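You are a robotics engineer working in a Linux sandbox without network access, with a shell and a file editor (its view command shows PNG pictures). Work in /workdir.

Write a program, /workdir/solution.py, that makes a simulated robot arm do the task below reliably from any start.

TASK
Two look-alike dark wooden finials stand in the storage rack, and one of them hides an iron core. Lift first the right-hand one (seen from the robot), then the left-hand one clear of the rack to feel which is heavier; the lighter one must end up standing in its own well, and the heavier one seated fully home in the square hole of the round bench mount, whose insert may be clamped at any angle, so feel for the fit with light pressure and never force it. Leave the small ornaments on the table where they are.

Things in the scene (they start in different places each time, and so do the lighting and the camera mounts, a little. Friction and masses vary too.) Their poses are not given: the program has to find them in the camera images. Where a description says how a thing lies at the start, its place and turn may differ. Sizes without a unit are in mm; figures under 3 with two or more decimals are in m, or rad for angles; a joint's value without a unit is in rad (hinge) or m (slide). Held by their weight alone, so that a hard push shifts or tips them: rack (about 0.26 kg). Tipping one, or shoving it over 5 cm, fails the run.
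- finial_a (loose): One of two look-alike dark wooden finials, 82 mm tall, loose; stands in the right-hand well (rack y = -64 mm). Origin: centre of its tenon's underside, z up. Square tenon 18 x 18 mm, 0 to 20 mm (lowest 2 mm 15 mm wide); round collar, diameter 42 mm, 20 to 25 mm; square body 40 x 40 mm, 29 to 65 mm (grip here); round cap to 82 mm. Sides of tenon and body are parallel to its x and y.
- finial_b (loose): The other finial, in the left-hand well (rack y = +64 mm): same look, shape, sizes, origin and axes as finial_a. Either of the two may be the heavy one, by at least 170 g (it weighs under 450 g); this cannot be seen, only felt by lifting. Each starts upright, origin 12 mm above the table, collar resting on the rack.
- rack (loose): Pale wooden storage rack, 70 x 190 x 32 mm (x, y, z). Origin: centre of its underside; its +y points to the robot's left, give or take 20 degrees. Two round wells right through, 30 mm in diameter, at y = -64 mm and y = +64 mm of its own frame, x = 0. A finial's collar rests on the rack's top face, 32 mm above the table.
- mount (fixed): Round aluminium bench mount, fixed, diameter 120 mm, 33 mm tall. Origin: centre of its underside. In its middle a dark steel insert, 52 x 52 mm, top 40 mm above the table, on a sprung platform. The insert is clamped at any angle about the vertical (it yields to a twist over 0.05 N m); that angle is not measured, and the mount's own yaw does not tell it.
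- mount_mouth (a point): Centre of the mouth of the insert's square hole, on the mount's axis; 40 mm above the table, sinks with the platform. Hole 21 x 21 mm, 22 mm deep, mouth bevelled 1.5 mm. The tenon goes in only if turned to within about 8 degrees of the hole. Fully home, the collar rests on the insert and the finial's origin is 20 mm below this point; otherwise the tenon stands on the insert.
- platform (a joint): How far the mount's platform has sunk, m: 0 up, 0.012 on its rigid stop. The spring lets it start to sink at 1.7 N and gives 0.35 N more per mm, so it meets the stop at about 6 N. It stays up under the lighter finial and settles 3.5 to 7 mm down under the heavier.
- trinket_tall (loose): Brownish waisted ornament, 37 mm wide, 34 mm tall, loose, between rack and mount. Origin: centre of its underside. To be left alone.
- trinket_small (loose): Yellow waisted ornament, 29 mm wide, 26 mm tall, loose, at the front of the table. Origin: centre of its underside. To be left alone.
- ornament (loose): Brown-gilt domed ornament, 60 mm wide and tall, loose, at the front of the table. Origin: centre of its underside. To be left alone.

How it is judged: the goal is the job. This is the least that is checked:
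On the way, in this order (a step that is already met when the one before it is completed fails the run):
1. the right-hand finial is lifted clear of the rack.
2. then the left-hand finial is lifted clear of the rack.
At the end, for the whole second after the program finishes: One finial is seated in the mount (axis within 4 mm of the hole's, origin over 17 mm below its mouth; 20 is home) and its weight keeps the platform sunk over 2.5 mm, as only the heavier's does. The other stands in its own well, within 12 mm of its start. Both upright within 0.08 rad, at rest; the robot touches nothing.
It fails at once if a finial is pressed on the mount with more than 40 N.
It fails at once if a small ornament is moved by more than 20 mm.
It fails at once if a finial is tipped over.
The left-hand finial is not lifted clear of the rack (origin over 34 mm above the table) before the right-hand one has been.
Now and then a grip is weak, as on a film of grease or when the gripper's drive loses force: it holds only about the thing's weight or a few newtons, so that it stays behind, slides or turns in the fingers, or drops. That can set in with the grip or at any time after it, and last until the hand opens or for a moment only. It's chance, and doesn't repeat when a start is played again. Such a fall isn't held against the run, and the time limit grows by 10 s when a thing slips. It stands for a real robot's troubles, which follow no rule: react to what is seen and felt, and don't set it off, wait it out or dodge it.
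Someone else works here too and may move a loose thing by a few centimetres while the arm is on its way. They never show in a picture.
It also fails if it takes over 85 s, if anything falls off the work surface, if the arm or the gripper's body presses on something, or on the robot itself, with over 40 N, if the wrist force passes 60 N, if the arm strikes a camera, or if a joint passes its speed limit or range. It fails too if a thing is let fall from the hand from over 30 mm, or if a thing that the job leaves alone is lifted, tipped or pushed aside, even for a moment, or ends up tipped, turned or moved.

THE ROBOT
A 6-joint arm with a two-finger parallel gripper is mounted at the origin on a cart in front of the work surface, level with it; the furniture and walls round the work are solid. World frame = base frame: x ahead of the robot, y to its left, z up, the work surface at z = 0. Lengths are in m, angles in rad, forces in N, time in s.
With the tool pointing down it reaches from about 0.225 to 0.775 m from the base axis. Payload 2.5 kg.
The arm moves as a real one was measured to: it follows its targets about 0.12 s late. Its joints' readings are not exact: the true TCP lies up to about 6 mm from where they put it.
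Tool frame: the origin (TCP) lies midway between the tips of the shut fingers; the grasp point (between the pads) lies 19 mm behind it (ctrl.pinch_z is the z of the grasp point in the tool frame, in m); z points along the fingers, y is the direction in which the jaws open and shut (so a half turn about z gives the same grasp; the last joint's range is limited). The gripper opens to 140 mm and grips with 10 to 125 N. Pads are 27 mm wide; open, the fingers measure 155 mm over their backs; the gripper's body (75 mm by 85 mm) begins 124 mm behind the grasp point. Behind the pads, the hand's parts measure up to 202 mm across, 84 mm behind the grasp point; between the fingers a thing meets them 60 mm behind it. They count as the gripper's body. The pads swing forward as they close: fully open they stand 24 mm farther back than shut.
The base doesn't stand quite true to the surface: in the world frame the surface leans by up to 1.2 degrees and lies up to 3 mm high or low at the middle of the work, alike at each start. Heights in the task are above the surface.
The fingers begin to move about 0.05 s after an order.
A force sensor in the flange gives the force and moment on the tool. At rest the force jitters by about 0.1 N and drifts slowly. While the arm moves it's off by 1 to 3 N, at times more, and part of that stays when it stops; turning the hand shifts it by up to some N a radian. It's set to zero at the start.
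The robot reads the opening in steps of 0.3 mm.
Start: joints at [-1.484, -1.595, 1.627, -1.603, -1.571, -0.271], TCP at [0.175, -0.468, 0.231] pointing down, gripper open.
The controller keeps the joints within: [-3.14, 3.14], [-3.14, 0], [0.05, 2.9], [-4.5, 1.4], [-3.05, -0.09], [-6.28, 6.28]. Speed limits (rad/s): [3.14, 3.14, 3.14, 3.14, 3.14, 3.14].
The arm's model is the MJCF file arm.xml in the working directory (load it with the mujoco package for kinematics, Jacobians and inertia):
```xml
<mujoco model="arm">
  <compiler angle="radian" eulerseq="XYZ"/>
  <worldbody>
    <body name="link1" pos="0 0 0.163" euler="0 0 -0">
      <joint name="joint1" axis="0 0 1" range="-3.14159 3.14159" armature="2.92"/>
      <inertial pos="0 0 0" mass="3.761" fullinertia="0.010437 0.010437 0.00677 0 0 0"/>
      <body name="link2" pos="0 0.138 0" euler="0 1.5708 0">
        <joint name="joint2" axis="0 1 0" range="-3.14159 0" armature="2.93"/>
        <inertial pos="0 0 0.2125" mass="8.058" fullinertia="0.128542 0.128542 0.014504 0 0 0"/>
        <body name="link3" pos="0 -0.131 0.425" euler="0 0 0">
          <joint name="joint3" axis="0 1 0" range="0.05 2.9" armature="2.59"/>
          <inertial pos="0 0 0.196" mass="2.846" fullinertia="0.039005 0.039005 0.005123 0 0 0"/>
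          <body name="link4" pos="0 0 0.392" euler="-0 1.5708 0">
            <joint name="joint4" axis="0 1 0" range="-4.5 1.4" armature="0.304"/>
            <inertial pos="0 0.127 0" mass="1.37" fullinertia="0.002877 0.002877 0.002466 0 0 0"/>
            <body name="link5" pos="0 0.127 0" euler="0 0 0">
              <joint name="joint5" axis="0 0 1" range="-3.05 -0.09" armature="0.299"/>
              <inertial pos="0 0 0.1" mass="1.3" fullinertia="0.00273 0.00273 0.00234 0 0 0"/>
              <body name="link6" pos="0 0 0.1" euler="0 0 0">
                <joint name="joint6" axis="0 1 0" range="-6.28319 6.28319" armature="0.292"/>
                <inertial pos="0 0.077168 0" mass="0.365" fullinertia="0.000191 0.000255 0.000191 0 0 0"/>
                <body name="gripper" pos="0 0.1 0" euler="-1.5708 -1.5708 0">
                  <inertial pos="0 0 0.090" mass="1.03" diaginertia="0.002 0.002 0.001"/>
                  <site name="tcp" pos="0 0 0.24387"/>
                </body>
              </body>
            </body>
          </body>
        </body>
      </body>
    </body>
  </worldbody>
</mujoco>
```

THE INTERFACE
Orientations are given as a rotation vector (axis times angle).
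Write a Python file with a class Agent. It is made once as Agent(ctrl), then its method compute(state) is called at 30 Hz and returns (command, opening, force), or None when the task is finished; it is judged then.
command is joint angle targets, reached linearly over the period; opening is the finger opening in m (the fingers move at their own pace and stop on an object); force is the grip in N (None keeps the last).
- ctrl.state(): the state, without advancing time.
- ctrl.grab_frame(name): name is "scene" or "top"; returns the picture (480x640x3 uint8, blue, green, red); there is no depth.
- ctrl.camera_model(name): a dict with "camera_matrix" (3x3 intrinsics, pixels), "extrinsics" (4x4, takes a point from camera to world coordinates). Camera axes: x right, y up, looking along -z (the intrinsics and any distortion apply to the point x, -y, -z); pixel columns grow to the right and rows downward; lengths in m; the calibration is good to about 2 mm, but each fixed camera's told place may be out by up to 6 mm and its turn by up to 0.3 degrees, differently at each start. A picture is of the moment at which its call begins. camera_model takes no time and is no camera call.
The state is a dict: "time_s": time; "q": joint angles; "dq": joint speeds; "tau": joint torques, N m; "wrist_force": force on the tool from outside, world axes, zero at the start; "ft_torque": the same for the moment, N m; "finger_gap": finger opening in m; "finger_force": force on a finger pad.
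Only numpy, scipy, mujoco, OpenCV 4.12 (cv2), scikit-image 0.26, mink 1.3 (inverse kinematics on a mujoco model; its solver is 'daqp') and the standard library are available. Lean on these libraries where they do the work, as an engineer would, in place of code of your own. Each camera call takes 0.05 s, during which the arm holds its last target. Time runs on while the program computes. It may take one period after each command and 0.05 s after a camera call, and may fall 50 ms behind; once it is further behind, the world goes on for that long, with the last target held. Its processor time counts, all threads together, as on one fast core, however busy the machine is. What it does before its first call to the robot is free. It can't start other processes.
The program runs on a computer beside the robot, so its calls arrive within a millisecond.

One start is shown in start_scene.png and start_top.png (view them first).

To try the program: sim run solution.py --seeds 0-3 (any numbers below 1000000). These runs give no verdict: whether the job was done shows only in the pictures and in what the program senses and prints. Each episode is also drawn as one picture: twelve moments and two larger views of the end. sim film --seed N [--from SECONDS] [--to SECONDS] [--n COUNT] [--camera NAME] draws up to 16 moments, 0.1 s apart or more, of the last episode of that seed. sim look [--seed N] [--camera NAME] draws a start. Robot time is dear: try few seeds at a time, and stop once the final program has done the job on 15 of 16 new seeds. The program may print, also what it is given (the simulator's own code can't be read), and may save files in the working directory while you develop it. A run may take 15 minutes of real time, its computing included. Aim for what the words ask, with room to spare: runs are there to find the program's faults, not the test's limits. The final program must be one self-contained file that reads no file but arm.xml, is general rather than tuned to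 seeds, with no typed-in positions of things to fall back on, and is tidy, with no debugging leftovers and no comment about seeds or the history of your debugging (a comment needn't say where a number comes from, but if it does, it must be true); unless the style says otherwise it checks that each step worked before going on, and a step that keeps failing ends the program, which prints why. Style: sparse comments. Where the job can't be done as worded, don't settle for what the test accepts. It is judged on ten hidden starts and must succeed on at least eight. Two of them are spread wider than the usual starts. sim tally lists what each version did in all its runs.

View /workdir/start_scene.png

View /workdir/start_top.png

```bash
cd /workdir; ls -la; cat arm.xml; sim --help; sim run --help; nproc; python -V
```

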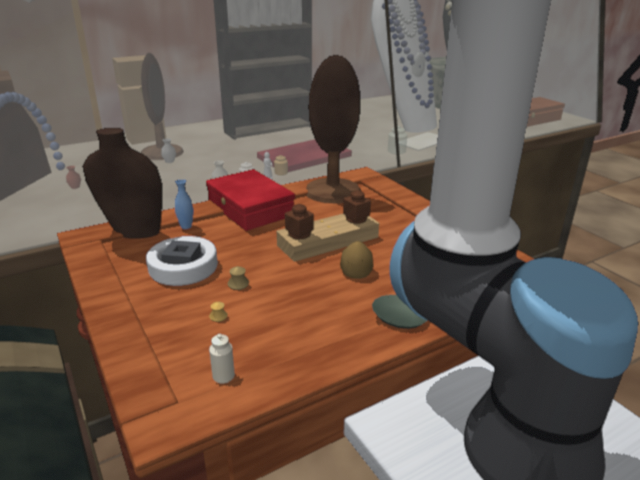

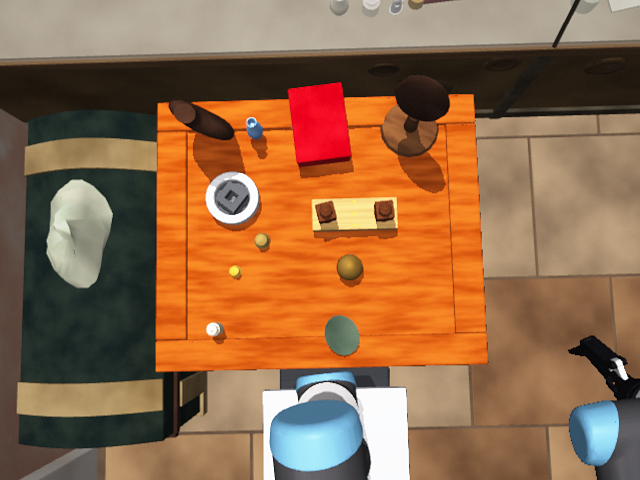

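```text
total 736
drwxr-xr-x  3 agent agent   4096 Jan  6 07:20 .
drwxr-xr-x 23 root  root    4096 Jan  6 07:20 ..
-rw-r--r--  1 agent agent   1910 Jan  1  1970 arm.xml
drwxr-xr-x  2 agent agent   4096 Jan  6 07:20 pics
-rw-r--r--  1 agent agent 346397 Jan  1  1970 start_scene.png
-rw-r--r--  1 agent agent 388447 Jan  1  1970 start_top.png
<mujoco model="arm">
  <compiler angle="radian" eulerseq="XYZ"/>
  <worldbody>
    <body name="link1" pos="0 0 0.163" euler="0 0 -0">
      <joint name="joint1" axis="0 0 1" range="-3.14159 3.14159" armature="2.92"/>
      <inertial pos="0 0 0" mass="3.761" fullinertia="0.010437 0.010437 0.00677 0 0 0"/>
      <body name="link2" pos="0 0.138 0" euler="0 1.5708 0">
        <joint name="joint2" axis="0 1 0" range="-3.14159 0" armature="2.93"/>
        <inertial pos="0 0 0.2125" mass="8.058" fullinertia="0.128542 0.128542 0.014504 0 0 0"/>
        <body name="link3" pos="0 -0.131 0.425" euler="0 0 0">
          <joint name="joint3" axis="0 1 0" range="0.05 2.9" armature="2.59"/>
          <inertial pos="0 0 0.196" mass="2.846" fullinertia="0.039005 0.039005 0.005123 0 0 0"/>
          <body name="link4" pos="0 0 0.392" euler="-0 1.5708 0">
            <joint name="joint4" axis="0 1 0" range="-4.5 1.4" armature="0.304"/>
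            <inertial pos="0 0.127 0" mass="1.37" fullinertia="0.002877 0.002877 0.002466 0 0 0"/>
            <body name="link5" pos="0 0.127 0" euler="0 0 0">
              <joint name="joint5" axis="0 0 1" range="-3.05 -0.09" armature="0.299"/>
              <inertial pos="0 0 0.1" mass="1.3" fullinertia="0.00273 0.00273 0.00234 0 0 0"/>
              <body name="link6" pos="0 0 0.1" euler="0 0 0">
                <joint name="joint6" axis="0 1 0" range="-6.28319 6.28319" armature="0.292"/>
                <inertial pos="0 0.077168 0" mass="0.365" fullinertia="0.000191 0.000255 0.000191 0 0 0"/>
                <body name="gripper" pos="0 0.1 0" euler="-1.5708 -1.5708 0">
                  <inertial pos="0 0 0.090" mass="1.03" diaginertia="0.002 0.002 0.001"/>
                  <site name="tcp" pos="0 0 0.24387"/>
                </body>
              </body>
            </body>
          </body>
        </body>
      </body>
    </body>
  </worldbody>
</mujoco>usage: sim [-h] {run,look,film,tally} ...

positional arguments:
  {run,look,film,tally}

options:
  -h, --help            show this help message and exit
usage: sim run [-h] [--seeds SEEDS] [--film] program

positional arguments:
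  program

options:
  -h, --help     show this help message and exit
  --seeds SEEDS
  --film
4
Python 3.13.15
```

```bash
cd /workdir; sim look --help; sim film --help; sim tally; for s in 1 2; do sim look --seed $s; done; ls pics
```

```text
usage: sim look [-h] [--seed SEED] [--camera CAMERA]

options:
  -h, --help       show this help message and exit
  --seed SEED
  --camera CAMERA
usage: sim film [-h] [--seed SEED] [--from START] [--to STOP] [--n N]
                [--camera CAMERA]

options:
  -h, --help       show this help message and exit
  --seed SEED
  --from START
  --to STOP
  --n N
  --camera CAMERA
no runs yet
picture: /workdir/pics/look_1.png
picture: /workdir/pics/look_2.png
look_1.png
look_2.png
```

View /workdir/pics/look_1.png

View /workdir/pics/look_2.png

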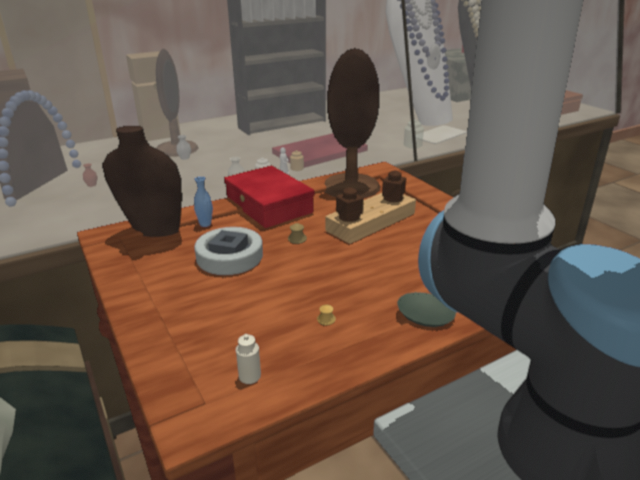

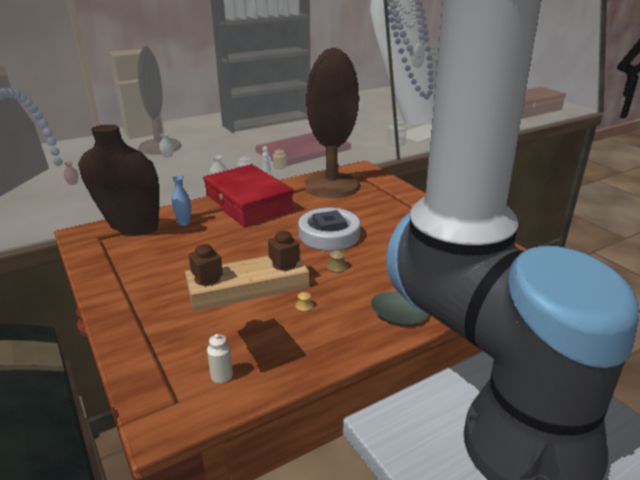

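```bash
cd /workdir; mkdir -p dev data; cat > dev/cap.py <<'E'
import numpy as np, pickle, glob
class Agent:
    def __init__(s, ctrl):
        s.c=ctrl
    def compute(s, st):
        d={n:(s.c.grab_frame(n), s.c.camera_model(n)) for n in ("top","scene")}
        d['top2']=s.c.grab_frame('top')
        k=len(glob.glob('/workdir/data/cap*.pkl'))
        pickle.dump(d,open(f'/workdir/data/cap{k:02d}.pkl','wb'))
        if k<2: print(st, d['top'][1], d['scene'][1], s.c.pinch_z, dir(s.c))
        return None
E
time sim run dev/cap.py --seeds 0-11; ls data pics; sim tally
```

```text
seed 0: ran (1.45 s)
  peaks (forces smoothed over 0.04 s; joint_speed as a share of its limit): {'wrist_N': 0.03, 'joint_speed': 0.0}
seed 1: ran (1.45 s)
  peaks (forces smoothed over 0.04 s; joint_speed as a share of its limit): {'wrist_N': 0.03, 'joint_speed': 0.0}
  printed:
    {'time_s': 0.0, 'q': array([-1.484304, -1.5945  ,  1.6272  , -1.6035  , -1.5708  , -0.271296]), 'dq': array([-0.00122803,  0.00065607, -0.00267423, -0.00019151,  0.00380097,
            0.00282305]), 'tau': array([-2.08727671e-01, -2.27555437e+01, -2.36973230e+01, -2.63972081e+00,
           -1.32519900e-02,  5.45674646e-03]), 'wrist_force': array([0., 0., 0.]), 'ft_torque': array([0.00739546, 0.00493002, 0.00278669]), 'finger_force': 0.0, 'finger_gap': 0.13992} {'camera_matrix': array([[610.50500778,   0.        , 324.25383807],
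           [  0.        , 610.50500778, 237.90787591],
           [  0.        ,   0.        ,   1.        ]]), 'extrinsics': array([[-0.01927259,  0.99438353, -0.1040671 ,  0.31216726],
           [-0.99980858, -0.01881682,  0.00535968,  0.01974156],
           [ 0.00337137,  0.10415047,  0.99455584,  1.35422863],
           [ 0.        ,  0.        ,  0.        ,  1.        ]])} {'camera_matrix': array([[533.45881971,   0.        , 324.29221813],
           [  0.        , 533.45881971, 236.05458094],
           [  0.        ,   0.        ,   1.        ]]), 'extrinsics': array([[-0.50482672,  0.41203504, -0.75853616, -0.21507184],
           [-0.86315109, -0.2521054 ,  0.43750779,  0.43618155],
           [-0.01096252,  0.87559694,  0.48291803,  0.49590831],
           [ 0.        ,  0.        ,  0.        ,  1.        ]])} -0.0188 ['Unreachable', '__class__', '__delattr__', '__dict__', '__dir__', '__doc__', '__eq__', '__format__', '__ge__', '__getattribute__', '__getstate__', '__gt__', '__hash__', '__init__', '__init_subclass__', '__le__', '__lt__', '__module__', '__ne__', '__new__', '__reduce__', '__reduce_ex__', '__repr__', '__setattr__', '__sizeof__', '__str__', '__subclasshook__', '__weakref__', 'camera_model', 'grab_frame', 'pinch_z', 'state']
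seed 2: ran (1.45 s)
  peaks (forces smoothed over 0.04 s; joint_speed as a share of its limit): {'wrist_N': 0.03, 'joint_speed': 0.0}
  printed:
    {'time_s': 0.0, 'q': array([-1.484292, -1.5945  ,  1.6272  , -1.6035  , -1.5708  , -0.271296]), 'dq': array([-0.00163483, -0.00138063,  0.00218584,  0.00112124,  0.00222032,
           -0.00242194]), 'tau': array([-2.09987507e-01, -2.27607510e+01, -2.37004776e+01, -2.64071588e+00,
           -1.92439441e-02, -4.29985226e-03]), 'wrist_force': array([0., 0., 0.]), 'ft_torque': array([-0.00011353,  0.0010744 ,  0.0008102 ]), 'finger_force': 0.0, 'finger_gap': 0.13992} {'camera_matrix': array([[610.50500778,   0.        , 324.25383807],
           [  0.        , 610.50500778, 237.90787591],
           [  0.        ,   0.        ,   1.        ]]), 'extrinsics': array([[-0.02921436,  0.99172221, -0.12503428,  0.29817713],
           [-0.99954316, -0.02995327, -0.00403333,  0.01218182],
           [-0.00774512,  0.12485933,  0.99214422,  1.38296229],
           [ 0.        ,  0.        ,  0.        ,  1.        ]])} {'camera_matrix': array([[533.45881971,   0.        , 324.29221813],
           [  0.        , 533.45881971, 236.05458094],
           [  0.        ,   0.        ,   1.        ]]), 'extrinsics': array([[-0.51595311,  0.41682827, -0.7483626 , -0.23596083],
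           [-0.8566022 , -0.25616307,  0.4478986 ,  0.41748963],
           [-0.00500607,  0.87214372,  0.48922414,  0.50161868],
           [ 0.        ,  0.        ,  0.        ,  1.        ]])} -0.0188 ['Unreachable', '__class__', '__delattr__', '__dict__', '__dir__', '__doc__', '__eq__', '__format__', '__ge__', '__getattribute__', '__getstate__', '__gt__', '__hash__', '__init__', '__init_subclass__', '__le__', '__lt__', '__module__', '__ne__', '__new__', '__reduce__', '__reduce_ex__', '__repr__', '__setattr__', '__sizeof__', '__str__', '__subclasshook__', '__weakref__', 'camera_model', 'grab_frame', 'pinch_z', 'state']
seed 3: ran (1.45 s)
  peaks (forces smoothed over 0.04 s; joint_speed as a share of its limit): {'wrist_N': 0.03, 'joint_speed': 0.0}
seed 4: ran (1.45 s)
  peaks (forces smoothed over 0.04 s; joint_speed as a share of its limit): {'wrist_N': 0.03, 'joint_speed': 0.0}
seed 5: ran (1.45 s)
  peaks (forces smoothed over 0.04 s; joint_speed as a share of its limit): {'wrist_N': 0.03, 'joint_speed': 0.0}
seed 6: ran (1.45 s)
  peaks (forces smoothed over 0.04 s; joint_speed as a share of its limit): {'wrist_N': 0.03, 'joint_speed': 0.0}
seed 7: ran (1.45 s)
  peaks (forces smoothed over 0.04 s; joint_speed as a share of its limit): {'wrist_N': 0.03, 'joint_speed': 0.0}
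seed 8: ran (1.45 s)
  peaks (forces smoothed over 0.04 s; joint_speed as a share of its limit): {'wrist_N': 0.03, 'joint_speed': 0.0}
seed 9: ran (1.45 s)
  peaks (forces smoothed over 0.04 s; joint_speed as a share of its limit): {'wrist_N': 0.03, 'joint_speed': 0.0}
seed 10: ran (1.45 s)
  peaks (forces smoothed over 0.04 s; joint_speed as a share of its limit): {'wrist_N': 0.03, 'joint_speed': 0.0}
seed 11: ran (1.45 s)
  peaks (forces smoothed over 0.04 s; joint_speed as a share of its limit): {'wrist_N': 0.03, 'joint_speed': 0.0}
12 run
data:
cap00.pkl
cap01.pkl
cap02.pkl
cap03.pkl
cap04.pkl
cap05.pkl
cap06.pkl
cap07.pkl
cap08.pkl
cap09.pkl
cap10.pkl
cap11.pkl

pics:
look_1.png
look_2.png
version 1, dev/cap.py: 12 runs, on seeds 0-11; peak wrist force 0 N, highest fall 0 mm, largest shift of a thing to be left alone 0 mm
The program as it stands hasn't run.

real	0m18.152s
user	0m0.024s
sys	0m0.008s
```

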